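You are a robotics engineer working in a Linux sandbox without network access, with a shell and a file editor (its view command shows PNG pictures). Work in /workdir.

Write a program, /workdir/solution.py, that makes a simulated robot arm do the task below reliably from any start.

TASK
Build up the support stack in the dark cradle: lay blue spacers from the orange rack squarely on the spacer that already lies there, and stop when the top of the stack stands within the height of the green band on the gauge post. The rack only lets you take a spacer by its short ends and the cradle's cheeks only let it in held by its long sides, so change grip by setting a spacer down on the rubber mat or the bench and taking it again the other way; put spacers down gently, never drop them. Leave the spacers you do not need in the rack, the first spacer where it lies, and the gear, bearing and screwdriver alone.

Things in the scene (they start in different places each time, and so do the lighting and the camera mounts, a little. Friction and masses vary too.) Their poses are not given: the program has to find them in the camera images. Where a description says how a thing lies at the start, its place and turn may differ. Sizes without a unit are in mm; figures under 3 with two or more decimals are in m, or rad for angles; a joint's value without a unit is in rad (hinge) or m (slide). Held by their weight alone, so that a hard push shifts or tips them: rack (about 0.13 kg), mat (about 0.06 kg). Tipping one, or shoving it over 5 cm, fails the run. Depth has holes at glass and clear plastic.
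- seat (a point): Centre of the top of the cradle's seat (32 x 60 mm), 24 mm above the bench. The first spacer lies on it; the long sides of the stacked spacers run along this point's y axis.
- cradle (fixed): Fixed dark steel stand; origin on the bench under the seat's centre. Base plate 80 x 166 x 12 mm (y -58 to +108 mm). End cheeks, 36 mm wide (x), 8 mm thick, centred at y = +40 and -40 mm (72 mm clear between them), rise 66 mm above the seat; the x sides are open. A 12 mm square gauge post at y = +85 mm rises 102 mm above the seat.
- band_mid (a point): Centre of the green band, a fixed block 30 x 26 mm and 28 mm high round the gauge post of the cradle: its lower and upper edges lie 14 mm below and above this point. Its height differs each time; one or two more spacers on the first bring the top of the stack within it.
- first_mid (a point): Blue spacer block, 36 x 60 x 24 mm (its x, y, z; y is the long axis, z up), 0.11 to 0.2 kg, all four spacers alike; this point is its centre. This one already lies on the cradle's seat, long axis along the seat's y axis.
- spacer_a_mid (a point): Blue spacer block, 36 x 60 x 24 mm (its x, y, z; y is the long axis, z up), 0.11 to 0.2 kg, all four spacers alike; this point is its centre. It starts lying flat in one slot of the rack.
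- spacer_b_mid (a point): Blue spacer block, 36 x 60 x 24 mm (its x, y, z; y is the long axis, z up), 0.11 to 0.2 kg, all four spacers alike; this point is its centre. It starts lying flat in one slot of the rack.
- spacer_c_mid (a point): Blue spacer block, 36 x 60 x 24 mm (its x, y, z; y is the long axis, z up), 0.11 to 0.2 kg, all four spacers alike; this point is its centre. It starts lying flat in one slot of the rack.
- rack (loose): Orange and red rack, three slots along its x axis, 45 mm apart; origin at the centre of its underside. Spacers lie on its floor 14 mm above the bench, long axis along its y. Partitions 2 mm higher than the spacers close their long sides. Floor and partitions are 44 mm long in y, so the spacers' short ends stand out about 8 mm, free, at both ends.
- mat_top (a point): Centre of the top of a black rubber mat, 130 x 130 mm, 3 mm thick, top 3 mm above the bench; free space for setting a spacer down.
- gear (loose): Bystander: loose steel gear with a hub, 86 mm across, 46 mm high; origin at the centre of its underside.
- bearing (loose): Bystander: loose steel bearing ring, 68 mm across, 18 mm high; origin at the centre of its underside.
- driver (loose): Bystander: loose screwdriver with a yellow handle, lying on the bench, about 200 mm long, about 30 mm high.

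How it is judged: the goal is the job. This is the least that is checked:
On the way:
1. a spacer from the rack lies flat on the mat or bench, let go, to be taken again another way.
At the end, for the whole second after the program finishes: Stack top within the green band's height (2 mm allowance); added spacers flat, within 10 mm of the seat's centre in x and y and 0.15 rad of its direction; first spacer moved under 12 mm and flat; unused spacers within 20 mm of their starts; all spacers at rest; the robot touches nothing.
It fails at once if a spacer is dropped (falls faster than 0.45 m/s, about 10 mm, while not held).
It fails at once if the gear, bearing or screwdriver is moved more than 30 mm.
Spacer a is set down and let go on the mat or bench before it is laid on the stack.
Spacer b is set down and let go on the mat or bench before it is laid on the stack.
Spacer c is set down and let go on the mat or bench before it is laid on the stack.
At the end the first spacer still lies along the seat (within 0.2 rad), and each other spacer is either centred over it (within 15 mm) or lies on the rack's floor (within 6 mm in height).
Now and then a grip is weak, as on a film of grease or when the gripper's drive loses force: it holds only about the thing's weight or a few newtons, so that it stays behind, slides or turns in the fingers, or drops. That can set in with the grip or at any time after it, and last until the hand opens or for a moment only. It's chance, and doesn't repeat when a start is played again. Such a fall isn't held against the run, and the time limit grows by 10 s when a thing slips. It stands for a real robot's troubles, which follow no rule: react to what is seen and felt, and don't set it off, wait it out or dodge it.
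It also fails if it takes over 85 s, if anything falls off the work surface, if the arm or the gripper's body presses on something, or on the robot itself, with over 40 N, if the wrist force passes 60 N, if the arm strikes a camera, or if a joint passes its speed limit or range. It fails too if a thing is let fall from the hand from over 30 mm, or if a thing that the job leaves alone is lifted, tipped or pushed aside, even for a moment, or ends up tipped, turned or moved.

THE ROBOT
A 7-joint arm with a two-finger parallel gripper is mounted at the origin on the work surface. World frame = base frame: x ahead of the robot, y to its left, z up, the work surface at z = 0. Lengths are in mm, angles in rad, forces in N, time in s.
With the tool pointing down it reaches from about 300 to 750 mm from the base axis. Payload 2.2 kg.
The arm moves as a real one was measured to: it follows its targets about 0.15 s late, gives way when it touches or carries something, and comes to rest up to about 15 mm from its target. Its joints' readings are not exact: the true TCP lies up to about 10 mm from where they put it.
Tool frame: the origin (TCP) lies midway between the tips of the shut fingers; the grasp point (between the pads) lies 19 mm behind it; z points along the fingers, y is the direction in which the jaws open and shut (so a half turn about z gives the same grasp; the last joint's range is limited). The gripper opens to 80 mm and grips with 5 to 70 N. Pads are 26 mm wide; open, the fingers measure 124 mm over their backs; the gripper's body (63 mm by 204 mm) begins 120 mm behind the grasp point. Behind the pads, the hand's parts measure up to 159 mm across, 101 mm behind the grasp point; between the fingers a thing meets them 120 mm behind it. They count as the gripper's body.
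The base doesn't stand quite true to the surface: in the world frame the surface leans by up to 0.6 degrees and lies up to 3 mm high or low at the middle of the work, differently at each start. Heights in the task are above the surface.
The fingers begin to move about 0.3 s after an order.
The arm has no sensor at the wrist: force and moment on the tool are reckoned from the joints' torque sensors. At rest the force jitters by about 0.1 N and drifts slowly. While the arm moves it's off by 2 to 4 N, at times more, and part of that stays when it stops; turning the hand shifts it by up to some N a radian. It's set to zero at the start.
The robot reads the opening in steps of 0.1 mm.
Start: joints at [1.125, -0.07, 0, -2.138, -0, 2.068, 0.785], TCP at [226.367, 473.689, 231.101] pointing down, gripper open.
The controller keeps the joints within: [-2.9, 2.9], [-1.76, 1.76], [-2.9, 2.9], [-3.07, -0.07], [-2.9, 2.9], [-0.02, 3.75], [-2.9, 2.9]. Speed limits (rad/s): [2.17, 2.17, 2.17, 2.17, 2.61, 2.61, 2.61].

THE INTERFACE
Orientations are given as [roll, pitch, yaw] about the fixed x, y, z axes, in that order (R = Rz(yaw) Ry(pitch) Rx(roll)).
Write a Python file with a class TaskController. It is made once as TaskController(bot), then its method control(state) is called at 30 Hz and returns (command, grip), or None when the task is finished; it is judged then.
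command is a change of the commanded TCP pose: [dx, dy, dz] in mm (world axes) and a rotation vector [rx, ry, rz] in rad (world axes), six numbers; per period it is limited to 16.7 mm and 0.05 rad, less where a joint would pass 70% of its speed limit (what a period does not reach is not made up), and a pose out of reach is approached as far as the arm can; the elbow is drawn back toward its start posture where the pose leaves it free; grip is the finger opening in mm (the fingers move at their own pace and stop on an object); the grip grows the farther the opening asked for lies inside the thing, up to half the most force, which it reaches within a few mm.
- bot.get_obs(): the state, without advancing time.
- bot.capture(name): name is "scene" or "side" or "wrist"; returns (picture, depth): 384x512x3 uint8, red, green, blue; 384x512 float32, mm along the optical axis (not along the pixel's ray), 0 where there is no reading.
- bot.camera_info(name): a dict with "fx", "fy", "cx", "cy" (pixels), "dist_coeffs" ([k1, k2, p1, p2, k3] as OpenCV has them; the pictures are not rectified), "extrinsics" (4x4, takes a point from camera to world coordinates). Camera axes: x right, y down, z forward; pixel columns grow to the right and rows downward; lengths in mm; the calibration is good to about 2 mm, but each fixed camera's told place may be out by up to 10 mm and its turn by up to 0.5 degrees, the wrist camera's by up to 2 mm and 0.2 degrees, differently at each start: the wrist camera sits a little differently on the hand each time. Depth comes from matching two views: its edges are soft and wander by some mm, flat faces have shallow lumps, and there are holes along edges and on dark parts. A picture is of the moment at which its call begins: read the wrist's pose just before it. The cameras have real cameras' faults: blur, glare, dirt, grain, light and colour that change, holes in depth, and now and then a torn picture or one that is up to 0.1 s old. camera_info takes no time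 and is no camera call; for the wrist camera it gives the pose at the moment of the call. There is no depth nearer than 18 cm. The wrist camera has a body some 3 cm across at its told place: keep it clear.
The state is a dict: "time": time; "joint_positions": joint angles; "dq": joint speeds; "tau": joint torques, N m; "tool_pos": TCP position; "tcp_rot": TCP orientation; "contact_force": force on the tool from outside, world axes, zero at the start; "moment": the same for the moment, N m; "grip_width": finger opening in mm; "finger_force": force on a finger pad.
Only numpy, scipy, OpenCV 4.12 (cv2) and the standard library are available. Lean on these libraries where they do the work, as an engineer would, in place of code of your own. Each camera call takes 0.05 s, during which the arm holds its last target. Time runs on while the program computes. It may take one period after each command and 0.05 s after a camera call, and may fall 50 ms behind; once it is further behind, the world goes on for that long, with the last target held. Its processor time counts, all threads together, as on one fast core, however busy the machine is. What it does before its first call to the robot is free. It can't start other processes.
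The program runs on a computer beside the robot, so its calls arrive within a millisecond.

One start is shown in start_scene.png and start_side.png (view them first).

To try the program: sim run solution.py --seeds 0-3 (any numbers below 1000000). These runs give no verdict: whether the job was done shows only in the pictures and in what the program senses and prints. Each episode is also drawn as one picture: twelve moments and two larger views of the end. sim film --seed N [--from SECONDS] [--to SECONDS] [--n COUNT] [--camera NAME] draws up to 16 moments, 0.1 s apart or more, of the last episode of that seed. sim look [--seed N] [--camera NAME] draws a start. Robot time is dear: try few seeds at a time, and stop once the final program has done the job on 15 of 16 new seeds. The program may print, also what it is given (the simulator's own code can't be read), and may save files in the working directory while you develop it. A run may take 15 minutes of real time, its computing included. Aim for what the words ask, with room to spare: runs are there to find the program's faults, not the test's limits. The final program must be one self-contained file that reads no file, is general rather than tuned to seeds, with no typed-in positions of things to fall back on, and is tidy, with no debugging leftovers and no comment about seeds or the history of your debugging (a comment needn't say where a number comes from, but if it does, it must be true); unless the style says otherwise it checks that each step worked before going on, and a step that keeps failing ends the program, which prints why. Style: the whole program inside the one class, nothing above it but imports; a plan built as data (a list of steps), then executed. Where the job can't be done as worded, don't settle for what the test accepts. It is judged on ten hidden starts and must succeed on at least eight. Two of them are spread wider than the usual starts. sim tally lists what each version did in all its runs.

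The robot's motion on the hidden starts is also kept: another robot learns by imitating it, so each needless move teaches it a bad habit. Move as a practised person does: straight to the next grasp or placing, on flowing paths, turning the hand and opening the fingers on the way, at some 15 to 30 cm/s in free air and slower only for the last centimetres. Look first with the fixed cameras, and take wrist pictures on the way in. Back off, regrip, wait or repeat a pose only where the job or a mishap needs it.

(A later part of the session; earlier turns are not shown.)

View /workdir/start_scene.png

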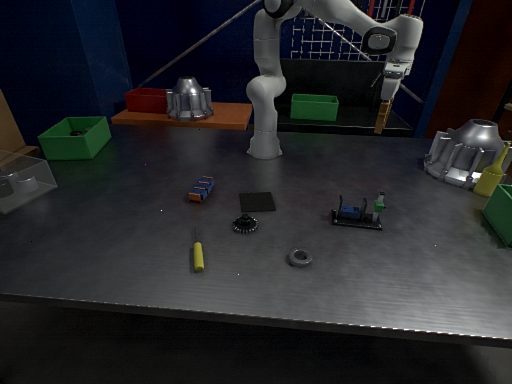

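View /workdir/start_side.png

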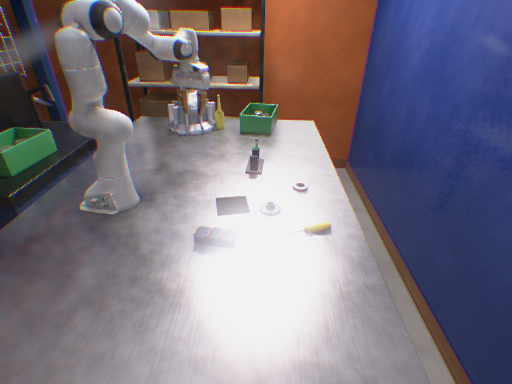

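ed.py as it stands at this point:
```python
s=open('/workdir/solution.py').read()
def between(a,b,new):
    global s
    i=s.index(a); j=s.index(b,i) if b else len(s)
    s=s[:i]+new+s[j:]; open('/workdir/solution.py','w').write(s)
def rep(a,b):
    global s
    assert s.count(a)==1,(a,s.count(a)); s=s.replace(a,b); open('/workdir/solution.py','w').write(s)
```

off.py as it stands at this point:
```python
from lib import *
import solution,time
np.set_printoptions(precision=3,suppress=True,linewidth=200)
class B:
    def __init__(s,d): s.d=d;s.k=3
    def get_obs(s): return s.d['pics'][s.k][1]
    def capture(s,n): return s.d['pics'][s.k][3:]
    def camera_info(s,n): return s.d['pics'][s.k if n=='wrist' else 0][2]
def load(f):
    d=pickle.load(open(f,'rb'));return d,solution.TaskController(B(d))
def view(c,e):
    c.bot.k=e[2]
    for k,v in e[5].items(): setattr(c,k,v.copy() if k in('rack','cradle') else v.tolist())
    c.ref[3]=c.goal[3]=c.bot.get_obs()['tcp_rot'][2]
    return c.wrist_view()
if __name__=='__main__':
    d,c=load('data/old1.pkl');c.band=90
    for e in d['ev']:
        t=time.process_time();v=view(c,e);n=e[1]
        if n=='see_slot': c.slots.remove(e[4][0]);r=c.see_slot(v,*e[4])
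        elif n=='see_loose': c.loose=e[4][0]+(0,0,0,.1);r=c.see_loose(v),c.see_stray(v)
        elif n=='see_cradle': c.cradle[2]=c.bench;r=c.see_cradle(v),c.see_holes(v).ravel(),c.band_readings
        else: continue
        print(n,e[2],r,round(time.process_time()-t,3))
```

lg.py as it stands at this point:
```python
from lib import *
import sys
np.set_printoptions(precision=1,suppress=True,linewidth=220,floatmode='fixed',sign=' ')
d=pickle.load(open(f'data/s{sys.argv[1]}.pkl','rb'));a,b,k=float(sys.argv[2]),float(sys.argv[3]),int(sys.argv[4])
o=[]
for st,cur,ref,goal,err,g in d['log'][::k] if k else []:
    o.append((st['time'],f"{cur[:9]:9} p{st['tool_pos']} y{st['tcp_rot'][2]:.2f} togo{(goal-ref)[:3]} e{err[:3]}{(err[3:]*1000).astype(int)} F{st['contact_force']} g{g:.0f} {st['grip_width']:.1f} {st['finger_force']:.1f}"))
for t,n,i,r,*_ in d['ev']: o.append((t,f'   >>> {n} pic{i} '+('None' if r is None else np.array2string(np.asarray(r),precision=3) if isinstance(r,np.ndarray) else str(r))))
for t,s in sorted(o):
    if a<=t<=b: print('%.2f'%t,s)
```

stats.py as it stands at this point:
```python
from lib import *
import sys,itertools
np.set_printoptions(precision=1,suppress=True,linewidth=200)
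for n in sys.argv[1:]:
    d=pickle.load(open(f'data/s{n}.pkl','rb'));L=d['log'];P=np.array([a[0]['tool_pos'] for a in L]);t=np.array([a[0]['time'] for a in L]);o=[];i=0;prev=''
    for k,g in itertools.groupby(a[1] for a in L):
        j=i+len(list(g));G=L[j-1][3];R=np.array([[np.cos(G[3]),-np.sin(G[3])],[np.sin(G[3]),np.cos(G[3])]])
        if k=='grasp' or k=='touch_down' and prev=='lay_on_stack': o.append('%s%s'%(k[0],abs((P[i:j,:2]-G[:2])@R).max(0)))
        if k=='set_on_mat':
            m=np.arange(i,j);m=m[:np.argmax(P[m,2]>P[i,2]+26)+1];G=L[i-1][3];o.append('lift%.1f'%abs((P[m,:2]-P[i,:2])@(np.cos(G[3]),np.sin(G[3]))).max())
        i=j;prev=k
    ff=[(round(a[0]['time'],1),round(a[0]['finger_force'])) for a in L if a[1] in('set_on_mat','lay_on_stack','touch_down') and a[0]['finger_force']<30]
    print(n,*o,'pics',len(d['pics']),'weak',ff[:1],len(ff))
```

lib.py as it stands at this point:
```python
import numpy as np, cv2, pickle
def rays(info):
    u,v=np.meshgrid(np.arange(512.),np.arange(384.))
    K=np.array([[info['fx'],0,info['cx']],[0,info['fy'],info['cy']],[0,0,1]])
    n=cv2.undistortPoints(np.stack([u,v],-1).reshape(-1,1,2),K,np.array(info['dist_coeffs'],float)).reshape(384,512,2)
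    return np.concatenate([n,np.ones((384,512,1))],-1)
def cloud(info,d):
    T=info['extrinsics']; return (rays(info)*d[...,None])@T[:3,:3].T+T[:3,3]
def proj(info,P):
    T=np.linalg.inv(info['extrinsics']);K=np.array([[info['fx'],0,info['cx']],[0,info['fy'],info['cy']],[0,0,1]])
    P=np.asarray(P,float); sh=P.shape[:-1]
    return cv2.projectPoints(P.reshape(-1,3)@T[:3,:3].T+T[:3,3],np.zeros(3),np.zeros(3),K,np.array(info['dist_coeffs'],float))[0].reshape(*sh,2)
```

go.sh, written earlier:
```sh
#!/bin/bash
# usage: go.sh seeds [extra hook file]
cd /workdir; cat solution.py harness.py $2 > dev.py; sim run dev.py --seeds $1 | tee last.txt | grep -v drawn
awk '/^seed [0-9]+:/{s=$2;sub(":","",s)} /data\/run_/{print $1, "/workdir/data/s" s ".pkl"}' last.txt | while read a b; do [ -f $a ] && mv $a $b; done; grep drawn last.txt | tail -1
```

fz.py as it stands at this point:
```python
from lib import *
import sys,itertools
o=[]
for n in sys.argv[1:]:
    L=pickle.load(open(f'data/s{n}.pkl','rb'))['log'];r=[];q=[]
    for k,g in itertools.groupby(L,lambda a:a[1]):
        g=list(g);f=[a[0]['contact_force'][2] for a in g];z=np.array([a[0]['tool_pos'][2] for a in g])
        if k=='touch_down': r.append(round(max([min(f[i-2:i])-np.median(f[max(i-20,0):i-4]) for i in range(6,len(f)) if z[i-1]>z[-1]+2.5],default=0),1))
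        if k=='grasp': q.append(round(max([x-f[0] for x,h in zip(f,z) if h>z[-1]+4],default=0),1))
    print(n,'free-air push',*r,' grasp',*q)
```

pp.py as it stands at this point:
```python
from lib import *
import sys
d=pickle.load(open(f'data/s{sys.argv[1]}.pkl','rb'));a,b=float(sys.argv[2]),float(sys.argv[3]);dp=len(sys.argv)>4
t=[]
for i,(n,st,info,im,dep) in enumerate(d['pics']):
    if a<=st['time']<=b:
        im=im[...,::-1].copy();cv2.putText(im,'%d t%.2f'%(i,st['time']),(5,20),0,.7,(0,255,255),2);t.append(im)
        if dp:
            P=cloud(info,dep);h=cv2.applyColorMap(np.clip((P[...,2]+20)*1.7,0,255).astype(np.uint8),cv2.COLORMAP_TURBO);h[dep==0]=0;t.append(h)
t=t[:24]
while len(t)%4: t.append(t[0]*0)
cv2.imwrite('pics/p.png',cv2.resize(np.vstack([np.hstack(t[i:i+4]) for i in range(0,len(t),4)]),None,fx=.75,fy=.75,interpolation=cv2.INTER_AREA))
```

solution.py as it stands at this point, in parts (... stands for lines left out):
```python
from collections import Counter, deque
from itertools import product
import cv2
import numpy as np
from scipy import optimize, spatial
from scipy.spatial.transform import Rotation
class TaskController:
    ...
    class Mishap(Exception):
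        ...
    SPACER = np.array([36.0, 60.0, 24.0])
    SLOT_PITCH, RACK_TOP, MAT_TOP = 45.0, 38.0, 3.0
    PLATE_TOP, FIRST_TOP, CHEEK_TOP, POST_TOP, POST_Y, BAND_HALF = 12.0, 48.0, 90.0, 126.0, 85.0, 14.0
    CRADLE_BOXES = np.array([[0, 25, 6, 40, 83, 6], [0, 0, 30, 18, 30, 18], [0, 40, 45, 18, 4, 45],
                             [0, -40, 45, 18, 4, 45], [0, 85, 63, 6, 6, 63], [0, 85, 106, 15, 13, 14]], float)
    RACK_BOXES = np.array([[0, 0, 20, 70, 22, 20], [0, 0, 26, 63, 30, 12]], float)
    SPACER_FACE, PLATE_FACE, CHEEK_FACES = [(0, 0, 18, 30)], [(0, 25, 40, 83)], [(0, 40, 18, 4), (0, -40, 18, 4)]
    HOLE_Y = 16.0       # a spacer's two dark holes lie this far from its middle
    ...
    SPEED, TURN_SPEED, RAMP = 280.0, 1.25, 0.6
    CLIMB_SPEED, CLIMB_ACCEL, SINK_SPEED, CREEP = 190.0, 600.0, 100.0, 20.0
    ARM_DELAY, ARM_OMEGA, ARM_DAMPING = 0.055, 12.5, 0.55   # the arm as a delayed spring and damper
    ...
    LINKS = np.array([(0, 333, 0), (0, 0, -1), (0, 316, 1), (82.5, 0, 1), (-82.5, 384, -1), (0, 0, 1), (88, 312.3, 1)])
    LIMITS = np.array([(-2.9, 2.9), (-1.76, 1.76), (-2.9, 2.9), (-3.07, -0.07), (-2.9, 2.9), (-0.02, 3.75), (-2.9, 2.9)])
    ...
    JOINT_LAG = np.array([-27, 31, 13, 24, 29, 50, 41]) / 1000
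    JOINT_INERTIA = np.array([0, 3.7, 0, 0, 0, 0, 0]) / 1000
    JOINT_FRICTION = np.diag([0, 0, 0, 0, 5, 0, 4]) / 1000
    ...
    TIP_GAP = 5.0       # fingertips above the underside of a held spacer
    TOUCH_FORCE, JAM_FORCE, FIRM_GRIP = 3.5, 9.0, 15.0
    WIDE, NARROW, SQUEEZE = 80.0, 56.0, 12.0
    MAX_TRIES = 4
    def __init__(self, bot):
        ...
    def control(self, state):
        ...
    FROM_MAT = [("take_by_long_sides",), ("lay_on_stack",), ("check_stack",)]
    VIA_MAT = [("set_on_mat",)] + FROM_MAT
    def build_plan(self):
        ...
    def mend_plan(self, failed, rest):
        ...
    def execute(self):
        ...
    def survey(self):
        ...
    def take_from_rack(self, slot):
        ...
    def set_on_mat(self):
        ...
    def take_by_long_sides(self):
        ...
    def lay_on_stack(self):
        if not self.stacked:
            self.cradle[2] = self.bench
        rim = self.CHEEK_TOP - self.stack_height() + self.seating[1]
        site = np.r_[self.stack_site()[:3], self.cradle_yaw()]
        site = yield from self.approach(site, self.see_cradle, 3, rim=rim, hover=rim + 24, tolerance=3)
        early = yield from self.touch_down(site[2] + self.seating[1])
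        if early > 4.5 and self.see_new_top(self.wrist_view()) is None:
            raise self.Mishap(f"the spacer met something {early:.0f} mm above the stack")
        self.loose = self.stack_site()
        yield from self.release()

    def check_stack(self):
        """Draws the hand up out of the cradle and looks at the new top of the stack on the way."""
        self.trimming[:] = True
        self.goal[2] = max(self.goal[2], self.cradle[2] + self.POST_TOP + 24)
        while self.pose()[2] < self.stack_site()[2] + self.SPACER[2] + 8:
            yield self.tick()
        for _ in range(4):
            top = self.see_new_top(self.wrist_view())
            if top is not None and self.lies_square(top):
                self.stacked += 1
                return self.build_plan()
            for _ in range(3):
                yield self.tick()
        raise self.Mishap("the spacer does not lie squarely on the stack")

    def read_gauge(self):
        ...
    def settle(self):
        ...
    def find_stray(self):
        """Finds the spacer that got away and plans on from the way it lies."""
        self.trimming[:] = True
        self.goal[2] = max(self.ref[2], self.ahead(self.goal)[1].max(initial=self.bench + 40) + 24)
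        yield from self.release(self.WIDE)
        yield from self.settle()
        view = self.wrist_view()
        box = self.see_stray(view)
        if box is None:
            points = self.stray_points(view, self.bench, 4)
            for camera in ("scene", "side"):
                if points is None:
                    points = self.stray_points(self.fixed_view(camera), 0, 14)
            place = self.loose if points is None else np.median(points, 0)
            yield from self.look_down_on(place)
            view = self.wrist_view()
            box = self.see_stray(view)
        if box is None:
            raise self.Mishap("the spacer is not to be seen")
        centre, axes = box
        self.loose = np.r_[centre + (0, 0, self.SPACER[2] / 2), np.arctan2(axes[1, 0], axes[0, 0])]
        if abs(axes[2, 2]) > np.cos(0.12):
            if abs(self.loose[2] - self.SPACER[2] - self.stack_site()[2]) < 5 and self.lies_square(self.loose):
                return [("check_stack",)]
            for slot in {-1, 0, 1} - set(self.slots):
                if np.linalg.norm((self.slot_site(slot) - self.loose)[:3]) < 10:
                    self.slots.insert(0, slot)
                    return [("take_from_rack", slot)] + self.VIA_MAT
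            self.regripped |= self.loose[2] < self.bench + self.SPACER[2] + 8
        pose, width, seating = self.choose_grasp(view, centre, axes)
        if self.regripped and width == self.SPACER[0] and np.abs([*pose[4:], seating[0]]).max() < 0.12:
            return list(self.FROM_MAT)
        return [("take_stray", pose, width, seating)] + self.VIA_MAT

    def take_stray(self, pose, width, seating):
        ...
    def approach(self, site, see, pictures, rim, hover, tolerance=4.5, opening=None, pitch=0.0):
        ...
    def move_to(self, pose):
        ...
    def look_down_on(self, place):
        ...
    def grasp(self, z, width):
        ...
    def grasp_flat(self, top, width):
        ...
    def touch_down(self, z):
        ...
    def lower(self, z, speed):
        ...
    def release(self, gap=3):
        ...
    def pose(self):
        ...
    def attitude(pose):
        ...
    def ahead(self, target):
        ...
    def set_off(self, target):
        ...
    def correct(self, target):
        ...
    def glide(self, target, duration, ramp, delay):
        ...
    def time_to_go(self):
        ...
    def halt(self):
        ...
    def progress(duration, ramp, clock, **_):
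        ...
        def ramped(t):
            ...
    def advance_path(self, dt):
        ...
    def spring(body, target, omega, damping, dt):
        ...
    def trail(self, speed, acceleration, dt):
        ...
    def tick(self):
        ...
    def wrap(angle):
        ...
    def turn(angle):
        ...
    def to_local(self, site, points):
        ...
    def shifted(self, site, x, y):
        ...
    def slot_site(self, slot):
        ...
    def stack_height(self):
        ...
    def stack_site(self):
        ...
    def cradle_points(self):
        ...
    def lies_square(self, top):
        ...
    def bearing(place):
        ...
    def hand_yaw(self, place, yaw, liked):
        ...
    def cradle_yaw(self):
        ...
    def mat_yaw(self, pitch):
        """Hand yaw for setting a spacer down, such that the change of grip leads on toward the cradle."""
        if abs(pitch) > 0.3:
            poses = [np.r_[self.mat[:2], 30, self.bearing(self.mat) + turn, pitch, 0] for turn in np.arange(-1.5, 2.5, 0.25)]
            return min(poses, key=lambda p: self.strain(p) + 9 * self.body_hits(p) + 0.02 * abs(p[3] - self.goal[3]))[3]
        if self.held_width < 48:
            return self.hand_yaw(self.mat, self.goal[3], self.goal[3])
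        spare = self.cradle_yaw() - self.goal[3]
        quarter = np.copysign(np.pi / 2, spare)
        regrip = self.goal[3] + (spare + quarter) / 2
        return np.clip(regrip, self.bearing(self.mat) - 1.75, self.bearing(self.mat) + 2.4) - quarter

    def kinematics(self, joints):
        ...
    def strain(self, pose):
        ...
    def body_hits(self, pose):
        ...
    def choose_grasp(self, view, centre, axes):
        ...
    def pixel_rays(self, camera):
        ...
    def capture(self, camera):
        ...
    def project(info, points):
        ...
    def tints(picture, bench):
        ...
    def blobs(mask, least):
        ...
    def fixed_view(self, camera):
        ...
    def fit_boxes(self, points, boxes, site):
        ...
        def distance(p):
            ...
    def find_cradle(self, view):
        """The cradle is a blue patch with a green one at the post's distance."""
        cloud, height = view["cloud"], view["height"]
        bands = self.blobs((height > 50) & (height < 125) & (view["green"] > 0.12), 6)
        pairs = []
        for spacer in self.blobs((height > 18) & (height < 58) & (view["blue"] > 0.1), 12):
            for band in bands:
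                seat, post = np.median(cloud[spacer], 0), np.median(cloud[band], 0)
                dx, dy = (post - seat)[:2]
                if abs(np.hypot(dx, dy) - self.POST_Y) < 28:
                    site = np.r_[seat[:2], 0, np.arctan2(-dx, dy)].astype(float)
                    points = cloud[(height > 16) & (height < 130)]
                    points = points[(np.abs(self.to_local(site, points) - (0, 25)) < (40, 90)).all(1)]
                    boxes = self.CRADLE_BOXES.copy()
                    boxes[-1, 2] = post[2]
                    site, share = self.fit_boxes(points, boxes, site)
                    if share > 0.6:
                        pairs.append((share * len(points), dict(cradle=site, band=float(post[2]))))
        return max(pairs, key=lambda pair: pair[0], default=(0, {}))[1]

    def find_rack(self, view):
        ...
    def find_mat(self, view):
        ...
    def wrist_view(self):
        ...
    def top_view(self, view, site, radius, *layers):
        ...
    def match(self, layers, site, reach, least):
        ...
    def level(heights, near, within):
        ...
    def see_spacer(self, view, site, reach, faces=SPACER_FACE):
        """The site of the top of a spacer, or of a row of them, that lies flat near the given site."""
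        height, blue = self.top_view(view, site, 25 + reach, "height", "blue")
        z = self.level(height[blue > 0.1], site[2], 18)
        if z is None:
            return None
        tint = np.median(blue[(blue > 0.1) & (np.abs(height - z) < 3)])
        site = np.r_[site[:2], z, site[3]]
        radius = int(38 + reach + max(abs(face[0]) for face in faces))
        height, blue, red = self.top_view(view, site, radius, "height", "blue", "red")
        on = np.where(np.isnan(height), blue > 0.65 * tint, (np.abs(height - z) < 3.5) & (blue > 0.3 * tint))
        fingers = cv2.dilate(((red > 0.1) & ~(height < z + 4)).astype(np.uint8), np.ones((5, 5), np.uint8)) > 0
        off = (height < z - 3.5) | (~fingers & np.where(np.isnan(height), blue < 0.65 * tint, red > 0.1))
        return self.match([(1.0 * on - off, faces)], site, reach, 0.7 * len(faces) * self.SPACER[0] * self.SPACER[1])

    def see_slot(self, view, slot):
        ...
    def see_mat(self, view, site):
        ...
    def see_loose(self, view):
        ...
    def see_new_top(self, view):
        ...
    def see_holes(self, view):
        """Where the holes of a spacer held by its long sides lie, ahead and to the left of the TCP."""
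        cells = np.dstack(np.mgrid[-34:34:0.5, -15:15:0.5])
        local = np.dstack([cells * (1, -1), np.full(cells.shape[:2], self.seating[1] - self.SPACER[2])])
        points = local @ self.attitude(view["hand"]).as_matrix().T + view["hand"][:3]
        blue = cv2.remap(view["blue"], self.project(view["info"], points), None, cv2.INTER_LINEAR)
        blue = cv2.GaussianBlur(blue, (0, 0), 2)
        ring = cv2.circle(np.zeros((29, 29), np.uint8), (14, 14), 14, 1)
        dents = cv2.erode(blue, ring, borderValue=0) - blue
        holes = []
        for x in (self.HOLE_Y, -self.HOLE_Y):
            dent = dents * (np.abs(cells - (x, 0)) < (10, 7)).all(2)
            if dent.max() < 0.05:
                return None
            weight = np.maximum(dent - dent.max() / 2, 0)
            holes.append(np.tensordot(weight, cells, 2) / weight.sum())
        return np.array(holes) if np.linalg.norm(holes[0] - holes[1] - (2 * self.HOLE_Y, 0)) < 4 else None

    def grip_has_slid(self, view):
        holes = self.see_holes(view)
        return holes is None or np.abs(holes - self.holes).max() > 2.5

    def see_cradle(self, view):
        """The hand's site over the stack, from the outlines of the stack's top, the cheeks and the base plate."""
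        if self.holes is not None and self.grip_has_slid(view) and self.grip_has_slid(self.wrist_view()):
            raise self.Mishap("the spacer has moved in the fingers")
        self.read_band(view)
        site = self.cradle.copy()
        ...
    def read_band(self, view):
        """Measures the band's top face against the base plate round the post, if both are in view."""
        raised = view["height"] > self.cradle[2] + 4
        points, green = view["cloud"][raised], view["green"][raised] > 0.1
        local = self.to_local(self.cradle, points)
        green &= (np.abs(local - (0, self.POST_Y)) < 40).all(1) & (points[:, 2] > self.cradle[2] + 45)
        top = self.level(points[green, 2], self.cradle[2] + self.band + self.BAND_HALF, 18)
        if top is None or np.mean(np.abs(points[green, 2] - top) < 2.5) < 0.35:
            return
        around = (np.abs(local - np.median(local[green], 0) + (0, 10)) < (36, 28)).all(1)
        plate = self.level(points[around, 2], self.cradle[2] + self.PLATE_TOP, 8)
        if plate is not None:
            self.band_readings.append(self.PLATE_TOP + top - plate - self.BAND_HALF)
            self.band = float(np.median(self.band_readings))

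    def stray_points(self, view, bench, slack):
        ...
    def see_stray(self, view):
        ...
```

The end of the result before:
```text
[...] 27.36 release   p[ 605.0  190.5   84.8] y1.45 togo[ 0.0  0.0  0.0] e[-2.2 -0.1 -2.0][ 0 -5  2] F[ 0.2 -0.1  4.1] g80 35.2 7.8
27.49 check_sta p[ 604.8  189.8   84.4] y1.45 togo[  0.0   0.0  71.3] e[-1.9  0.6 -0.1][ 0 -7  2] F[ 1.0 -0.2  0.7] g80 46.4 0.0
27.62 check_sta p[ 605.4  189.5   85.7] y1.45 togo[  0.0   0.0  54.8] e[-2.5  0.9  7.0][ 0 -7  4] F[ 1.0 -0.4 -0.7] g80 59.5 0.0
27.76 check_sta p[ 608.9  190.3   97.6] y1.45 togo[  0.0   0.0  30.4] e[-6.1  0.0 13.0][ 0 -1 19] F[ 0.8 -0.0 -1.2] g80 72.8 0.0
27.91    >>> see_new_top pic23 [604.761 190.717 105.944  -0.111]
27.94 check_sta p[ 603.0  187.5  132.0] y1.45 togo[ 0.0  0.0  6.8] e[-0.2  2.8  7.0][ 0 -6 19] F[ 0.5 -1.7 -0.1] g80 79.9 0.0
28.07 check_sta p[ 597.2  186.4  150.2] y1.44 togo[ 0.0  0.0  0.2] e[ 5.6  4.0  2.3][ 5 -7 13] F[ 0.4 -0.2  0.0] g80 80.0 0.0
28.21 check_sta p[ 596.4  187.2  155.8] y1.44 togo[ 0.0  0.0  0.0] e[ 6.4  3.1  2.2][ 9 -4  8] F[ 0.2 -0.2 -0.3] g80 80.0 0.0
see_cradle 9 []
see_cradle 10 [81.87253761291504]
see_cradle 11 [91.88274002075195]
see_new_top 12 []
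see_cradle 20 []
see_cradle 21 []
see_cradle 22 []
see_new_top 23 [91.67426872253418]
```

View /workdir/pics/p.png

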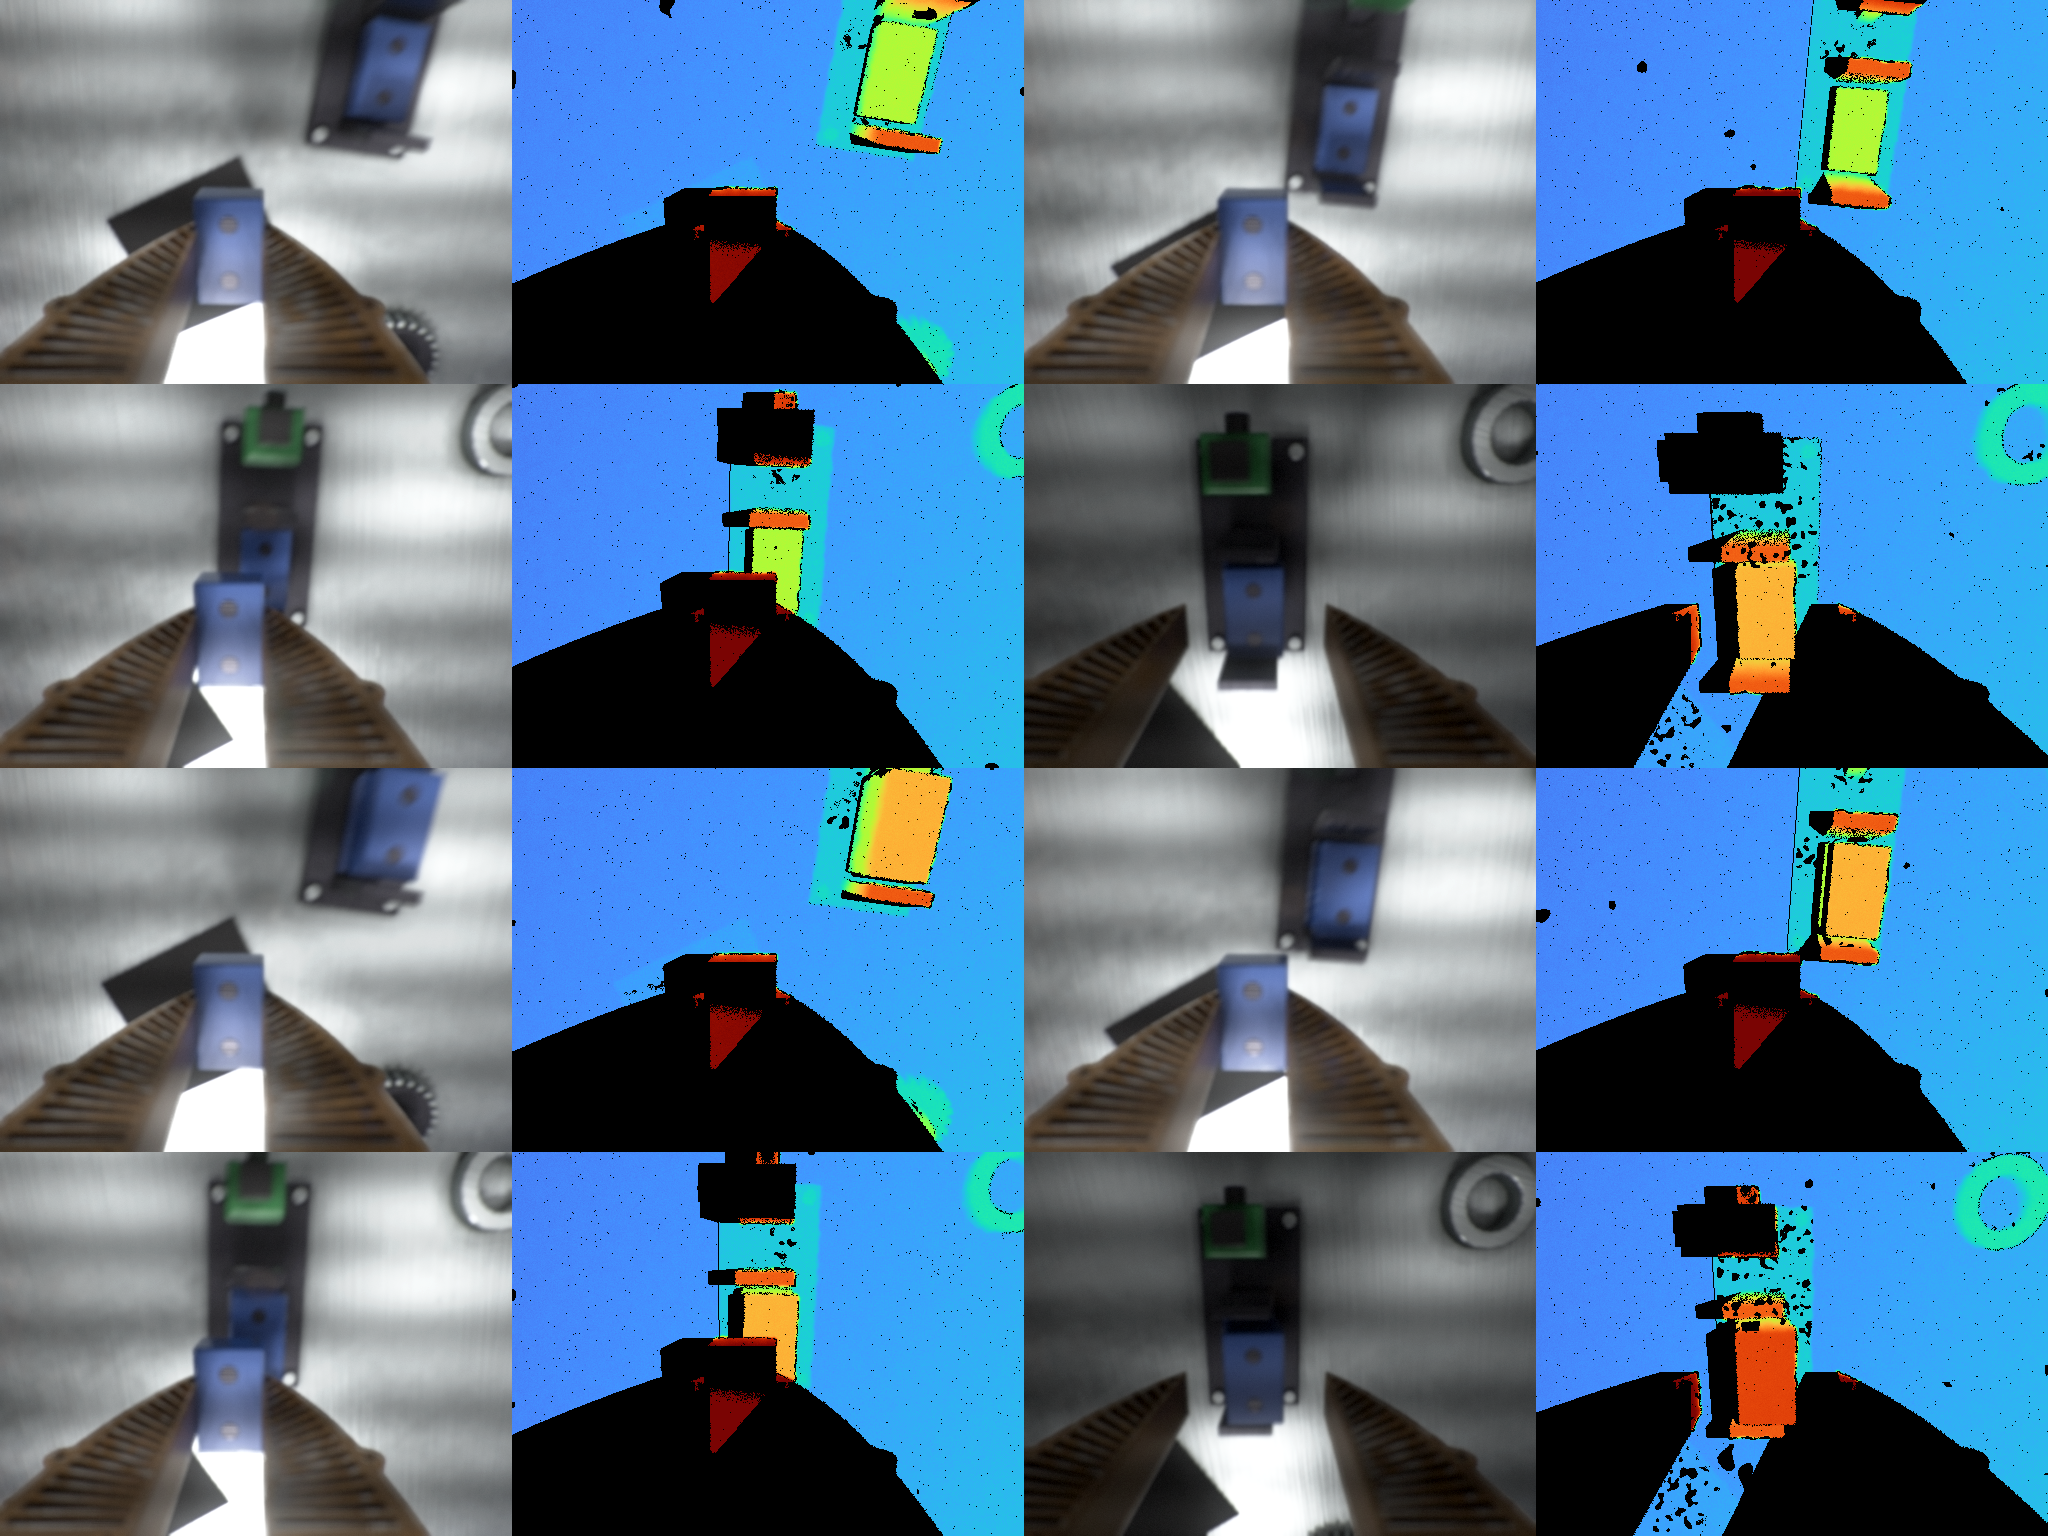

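```bash
cd /workdir; python3 - <<'EOF'
from ed import *
rep('hover=rim + 24','hover=rim + 44')
rep('''        if top is None or np.mean(np.abs(points[green, 2] - top) < 2.5) < 0.35:
            return
''','''        if top is None or local[green & (np.abs(points[:, 2] - top) < 2.5)].std(0).min() < 6:
            return      # no more than a side or a strip of it has depth
''')
EOF
cat > o2.py <<'E'
from off import *
import sys
np.set_printoptions(precision=1)
for n in sys.argv[1:]:
  d,c=load(f'data/s{n}.pkl');b=[];c.bot.k=0;c.band=sc=c.find_cradle(c.fixed_view('scene'))['band']
  for e in d['ev']:
    if e[1]=='see_holes' and e[3] is not None: h=e[3].mean(0)
    if e[1]=='see_cradle': c.read_band(view(c,e));tg=e[3]
    if e[1]=='see_new_top' and e[3] is not None:
        v=view(c,e);s=c.cradle.copy();L=[]
        for top,f in ((12,c.PLATE_FACE),(90,c.CHEEK_FACES)):
            a=c.top_view(v,s+(0,0,top,0),92,'height')[0]-s[2]-top;L.append((1.*(abs(a)<4.5)-(a<-4.5),f))
        m=[c.match(l,s,12,100) for l in (L,L[1:])]
        p=[a[0]['tool_pos'] for a in d['log'] if a[1]=='release' and a[0]['time']<e[0]][-1]
        print(n,'vs old',c.to_local(s,e[3]),'same pic',*[None if x is None else c.to_local(x,e[3]) for x in m],'hand err',c.to_local(s,p)-c.to_local(s,tg),'holes',h,'yaw %.1f'%tg[3])
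  print('   band scene %.1f'%sc,np.array(c.band_readings))
E
python3 o2.py 1 3 4 6 10 11 12 13 14 15 16 17; python3 lg.py 13 6.3 7.6 3
```

```text
1 vs old [ 2.1 -1.5] same pic [ 3.2 -4.4] None hand err [ 1.6 -1.1] holes [0.5 1.9] yaw 1.9
1 vs old [3.5 0. ] same pic [ 4.6 -3. ] None hand err [ 2.9 -0.2] holes [0.5 1.8] yaw 1.9
   band scene 90.5 [87. 87.]
3 vs old [ 0.3 -1. ] same pic [ 1.3 -3.1] [ 3.2 -3.1] hand err [ 0.4 -1.1] holes [-0.5  0.7] yaw 1.6
3 vs old [1.8 0.8] same pic [ 2.8 -2.1] [ 5.3 -2.1] hand err [1.6 0.3] holes [-0.6  0.6] yaw 1.6
   band scene 88.5 [86.1 86.1]
4 vs old [0.7 1.5] same pic [0.7 1.2] None hand err [1.  1.8] holes [-0.1  0.1] yaw -1.9
4 vs old [0.9 1.5] same pic [1.8 1.2] None hand err [1.1 1.6] holes [0.3 0. ] yaw -1.9
   band scene 90.3 [84.8 84.7]
6 vs old [1.3 1. ] same pic [ 1.4 -0. ] None hand err [0.5 2.2] holes [-0.4 -0.2] yaw -1.7
6 vs old [1.1 1.1] same pic [1.9 0.2] None hand err [0.8 2.3] holes [-0.5 -0.2] yaw -1.7
   band scene 104.1 [98.9 98.9]
10 vs old [-0.1 -0.4] same pic [-0.1 -1.1] None hand err [-0.9  0.2] holes [0.3 1.3] yaw -1.8
   band scene 84.8 [79.7]
11 vs old [1.  0.1] same pic [ 0.3 -1.5] None hand err [-0.2  0.9] holes [ 0.2 -0.8] yaw -1.9
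11 vs old [2.9 0.7] same pic [ 2.9 -0.3] None hand err [1.7 1.5] holes [ 0.9 -0.7] yaw -1.9
   band scene 92.9 [86.  86.1]
12 vs old [1.3 0.4] same pic [ 2.6 -0.1] [ 4.2 -0.1] hand err [ 1.  -0.7] holes [-2.5  0.8] yaw 1.3
12 vs old [2.8 1.9] same pic [4.6 1. ] [6.3 0.9] hand err [2.2 1.1] holes [-2.9  0.8] yaw 1.3
   band scene 90.4 [87.5]
13 vs old [ 1.3 -1.1] same pic [ 2.5 -2.3] [ 4.1 -2.3] hand err [ 0.8 -1.7] holes [ 0.3 -0.4] yaw 1.4
13 vs old [3.1 0.5] same pic [ 4.9 -1. ] [ 6.1 -1.1] hand err [ 2.6 -0.2] holes [ 0.6 -0.3] yaw 1.4
   band scene 99.9 []
14 vs old [-0. -1.] same pic [ 0.4 -2.1] [ 2.1 -2.1] hand err [ 0.1 -0.8] holes [3. 0.] yaw 1.8
   band scene 73.0 [69.3]
15 vs old [0.8 1.4] same pic [0.9 1.4] None hand err [0.  2.2] holes [0.6 1.9] yaw -1.9
15 vs old [0.5 1.6] same pic [1.5 1.7] None hand err [0.2 2.2] holes [0.1 2. ] yaw -1.9
   band scene 102.4 [99.  98.9]
16 vs old [1.2 0. ] same pic [ 2.2 -2. ] [ 4.2 -2.1] hand err [ 0.8 -0.7] holes [-1.5  0.9] yaw 1.5
16 vs old [5.  0.3] same pic [ 5.8 -2. ] [ 7.5 -2.1] hand err [2.1 0.4] holes [-1.5  0.9] yaw 1.4
   band scene 97.2 []
17 vs old [0.3 0.7] same pic [-0.5 -1.2] None hand err [-0.5  0.8] holes [-2.   0.1] yaw -1.7
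17 vs old [ 3.8 -0.6] same pic [ 3.2 -1.6] None hand err [2.6 0.7] holes [-2.  0.] yaw -1.7
   band scene 96.5 [89.7 89.8]
6.33    >>> see_mat pic5 [ 420.000 -130.000    6.195   -0.306]
6.42 touch_dow p[ 424.5 -141.0   57.6] y-0.32 togo[ -0.1   0.2 -50.5] e[-1.5  5.3 -2.0][ 7 -3  1] F[ 3.5  2.8  0.4] g48 58.0 34.9
6.53 touch_dow p[ 419.9 -135.4   57.3] y-0.31 togo[  0.0   0.0 -40.5] e[ 1.1  3.4 -8.9][ 3  2  0] F[ 4.6  2.2 -0.1] g48 58.0 34.9
6.62 touch_dow p[ 417.0 -132.5   51.2] y-0.31 togo[  0.0   0.0 -30.5] e[  3.3   1.8 -11.9][ 0  8  0] F[ 2.9  2.4 -1.5] g48 58.0 34.9
6.72 touch_dow p[ 417.3 -131.4   42.6] y-0.30 togo[  0.0   0.0 -22.6] e[  2.8   1.2 -12.5][-3 14  1] F[ 2.4  2.6 -1.1] g48 58.0 34.9
6.83 touch_dow p[ 418.9 -131.1   32.1] y-0.30 togo[  0.0   0.0 -18.0] e[ 1.1  1.0 -9.5][-6 17  4] F[ 1.9  1.3 -0.0] g48 58.0 34.9
6.92 touch_dow p[ 419.1 -130.7   22.0] y-0.30 togo[  0.0   0.0 -15.9] e[ 0.9  0.7 -4.4][-9 15  6] F[ 2.7  2.8 -1.4] g48 58.0 34.9
7.03 touch_dow p[ 419.9 -130.9   16.0] y-0.30 togo[  0.0   0.0 -13.9] e[ 0.1  0.9 -1.4][-10   9   8] F[ 3.8  2.3 -0.5] g48 58.0 34.9
7.12 touch_dow p[ 421.2 -131.3   13.5] y-0.30 togo[  0.0   0.0 -11.9] e[-1.2  1.3 -1.2][-10   6   8] F[-0.4  1.8  8.9] g48 58.0 34.9
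7.22 release   p[ 421.4 -131.4   13.4] y-0.30 togo[ 0.0  0.0  0.0] e[-1.4  1.4 -1.9][-7  6  7] F[ 0.5  2.2  6.3] g80 58.0 34.9
7.33 release   p[ 421.4 -131.4   13.4] y-0.30 togo[ 0.0  0.0  0.0] e[-1.4  1.4 -2.0][-4  6  6] F[ 1.9  2.0  3.9] g80 58.0 34.9
7.42 release   p[ 421.4 -131.4   13.4] y-0.30 togo[ 0.0  0.0  0.0] e[-1.4  1.4 -2.0][-3  6  5] F[ 1.8  1.9  3.8] g80 58.0 34.9
7.53 take_by_l p[ 421.5 -131.3   13.4] y-0.30 togo[  0.0   0.0  30.4] e[-1.5  1.3 -2.0][-3  6  5] F[ 4.2  1.9  1.4] g80 61.5 0.0
```

```bash
cd /workdir; python3 - <<'EOF'
from ed import *
between('        height, blue = self.top_view(view, site, 25','        site = np.r_[site[:2], z, site[3]]','''        height, blue, red = self.top_view(view, site, 25 + reach, "height", "blue", "red")
        z = self.level(height[red < 0.03], site[2], 17)
        if z is None:
            return None
        tint = max(np.median(blue[(red < 0.03) & (np.abs(height - z) < 3)]), 0.12)
''')
rep('(np.abs(height - z) < 3.5) & (blue > 0.3 * tint)','(np.abs(height - z) < 3.5) & (red < 0.03)')
rep('''        return np.array(holes) if np.linalg.norm(holes[0] - holes[1] - (2 * self.HOLE_Y, 0)) < 4 else None''',
'''        return np.array(holes) if (np.abs(holes[0] - holes[1] - (2 * self.HOLE_Y, 0)) < (6, 2)).all() else None''')
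rep('return holes is None or np.abs','return holes is not None and np.abs')
rep('''                        pairs.append((share * len(points), dict(cradle=site, band=float(post[2]))))''',
'''                        middle = float(post[2]) - 5     # the band's top face is among its points
                        pairs.append((share * len(points), dict(cradle=site, band=middle)))''')
rep('''        regrip = self.goal[3] + (spare + quarter) / 2
        return np.clip(regrip, self.bearing(self.mat) - 1.75, self.bearing(self.mat) + 2.4) - quarter''',
'''        halfway = np.clip(self.goal[3] + spare / 2, self.bearing(self.mat) - 0.95, self.bearing(self.mat) + 1.6)
        return halfway - quarter / 2''')
rep('self.loose)[:3]) < 10','self.loose)[:3]) < 12')
EOF
cat > o3.py <<'E'
from off import *
import sys
np.set_printoptions(precision=2);D=[];ch=0
for n in sys.argv[1:]:
  d,c=load(f'data/s{n}.pkl')
  for e in d['ev']:
    if e[1] in('see_slot','see_new_top','see_loose'):
        v=view(c,e)
        if e[1]=='see_loose':
            if e[3] is None: continue
            c.loose=e[3]+(4,-4,2,-1.5)
        r=getattr(c,e[1])(v,*e[4])
        if (r is None)!=(e[3] is None): print(n,e[:3],r,e[3])
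        elif r is not None: D.append(abs(r-e[3]))
print(len(D),np.mean(D,0),np.max(D,0))
E
python3 o3.py 1 3 4 6 10 11 12 13 14 15 16 17
cat > hook_g.py <<'E'
    def cradle_yaw(s): return s.hand_yaw(s.cradle, s.cradle[3] + np.pi / 2, 1.5)
    def read_gauge(s):
        s.ok = 1; return (yield from _Base.read_gauge(s))
    def read_band(s, v):
        if hasattr(s, 'ok'): _Base.read_band(s, v)
E
./go.sh 11 hook_g.py; ./go.sh 16; python3 lg.py 11 0 99 0 | grep cradle; python3 stats.py 11 16; python3 - <<'E'
from lib import *
L=pickle.load(open('data/s16.pkl','rb'))['log'];t=np.array([a[0]['time'] for a in L]);P=np.array([a[0]['tool_pos'] for a in L]);v=np.linalg.norm(np.gradient(P,t,axis=0),axis=1)
im=np.full((450,1800,3),255,np.uint8)
for y in range(0,400,100): cv2.line(im,(0,430-y),(1800,430-y),(220,220,220))
for x in range(30): cv2.putText(im,str(x),(x*60,445),0,.4,(0,0,0))
for y,c in ((v,(0,0,255)),(P[:,2],(255,0,0)),(np.array([a[0]['grip_width'] for a in L]),(0,150,0)),(abs(np.gradient([a[0]['tcp_rot'][2] for a in L],t))*100,(0,0,0))):
    cv2.polylines(im,[np.c_[t*60,430-y].astype(np.int32)],False,c)
cv2.imwrite('pics/p.png',im)
E
```

View /workdir/pics/p.png

```text
119 [0.07 0.06 0.02 0.  ] [0.41 0.59 0.06 0.02]
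seed 11: ran (34.6 s, 0.2 s of it while the program computed)
  peaks (forces smoothed over 0.04 s; joint_speed as a share of its limit): {'wrist_N': 6.93, 'joint_speed': 0.48}
  printed:
    20.1 s, set_on_mat: the spacer slipped out of the fingers
    Done: 2 added, stack top at 96 mm, band from 72 to 100 mm.
    /workdir/data/run_199248.pkl band [85.73 85.27 85.65] t 33.3 td 2.4 | td 0.1 | top [1.4 1.8] z0.3 a-0.007 | td -0.8 | td 0.8 | top [1.6 1.3] z0.8 a0.004
1 run
seed 11 drawn, picture: /workdir/pics/film_39_11.png
seed 16: ran (30.11 s, 0.19 s of it while the program computed)
  peaks (forces smoothed over 0.04 s; joint_speed as a share of its limit): {'wrist_N': 7.61, 'joint_speed': 0.49}
  printed:
    Done: 2 added, stack top at 96 mm, band from 79 to 107 mm.
    /workdir/data/run_199878.pkl band [92.56 92.61] t 28.8 td 0.3 | td -0.5 | top [ 0.8 -0.2] z-0.3 a0.009 | td 0.4 | td 0.2 | top [ 4.  -0.8] z0.1 a0.006
1 run
seed 16 drawn, picture: /workdir/pics/film_40_16.png
11.53    >>> see_cradle pic9 None
11.75    >>> see_cradle pic10 None
11.97    >>> see_cradle pic11 [ 560.621 -391.582   53.215    1.231]
12.18    >>> see_cradle pic12 [ 560.703 -391.410   52.278    1.232]
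30.17    >>> see_cradle pic25 None
30.38    >>> see_cradle pic26 None
30.60    >>> see_cradle pic27 [ 560.763 -391.776   76.802    1.231]
30.82    >>> see_cradle pic28 [ 561.162 -391.787   75.921    1.238]
11 g[3.5 3.3] lift2.1 g[2.5 8.4] t[2.1 2.5] g[2.8 3.8] lift0.0 g[2.7 5.8] lift2.2 g[1.9 7.3] t[1.8 2.8] pics 30 weak [(4.2, 19)] 10
16 g[2.6 5. ] lift0.7 g[1.5 4.9] t[2.4 2.6] g[2.7 3.9] lift2.6 g[2.5 4.2] t[3.6 2.5] pics 25 weak [] 0
```

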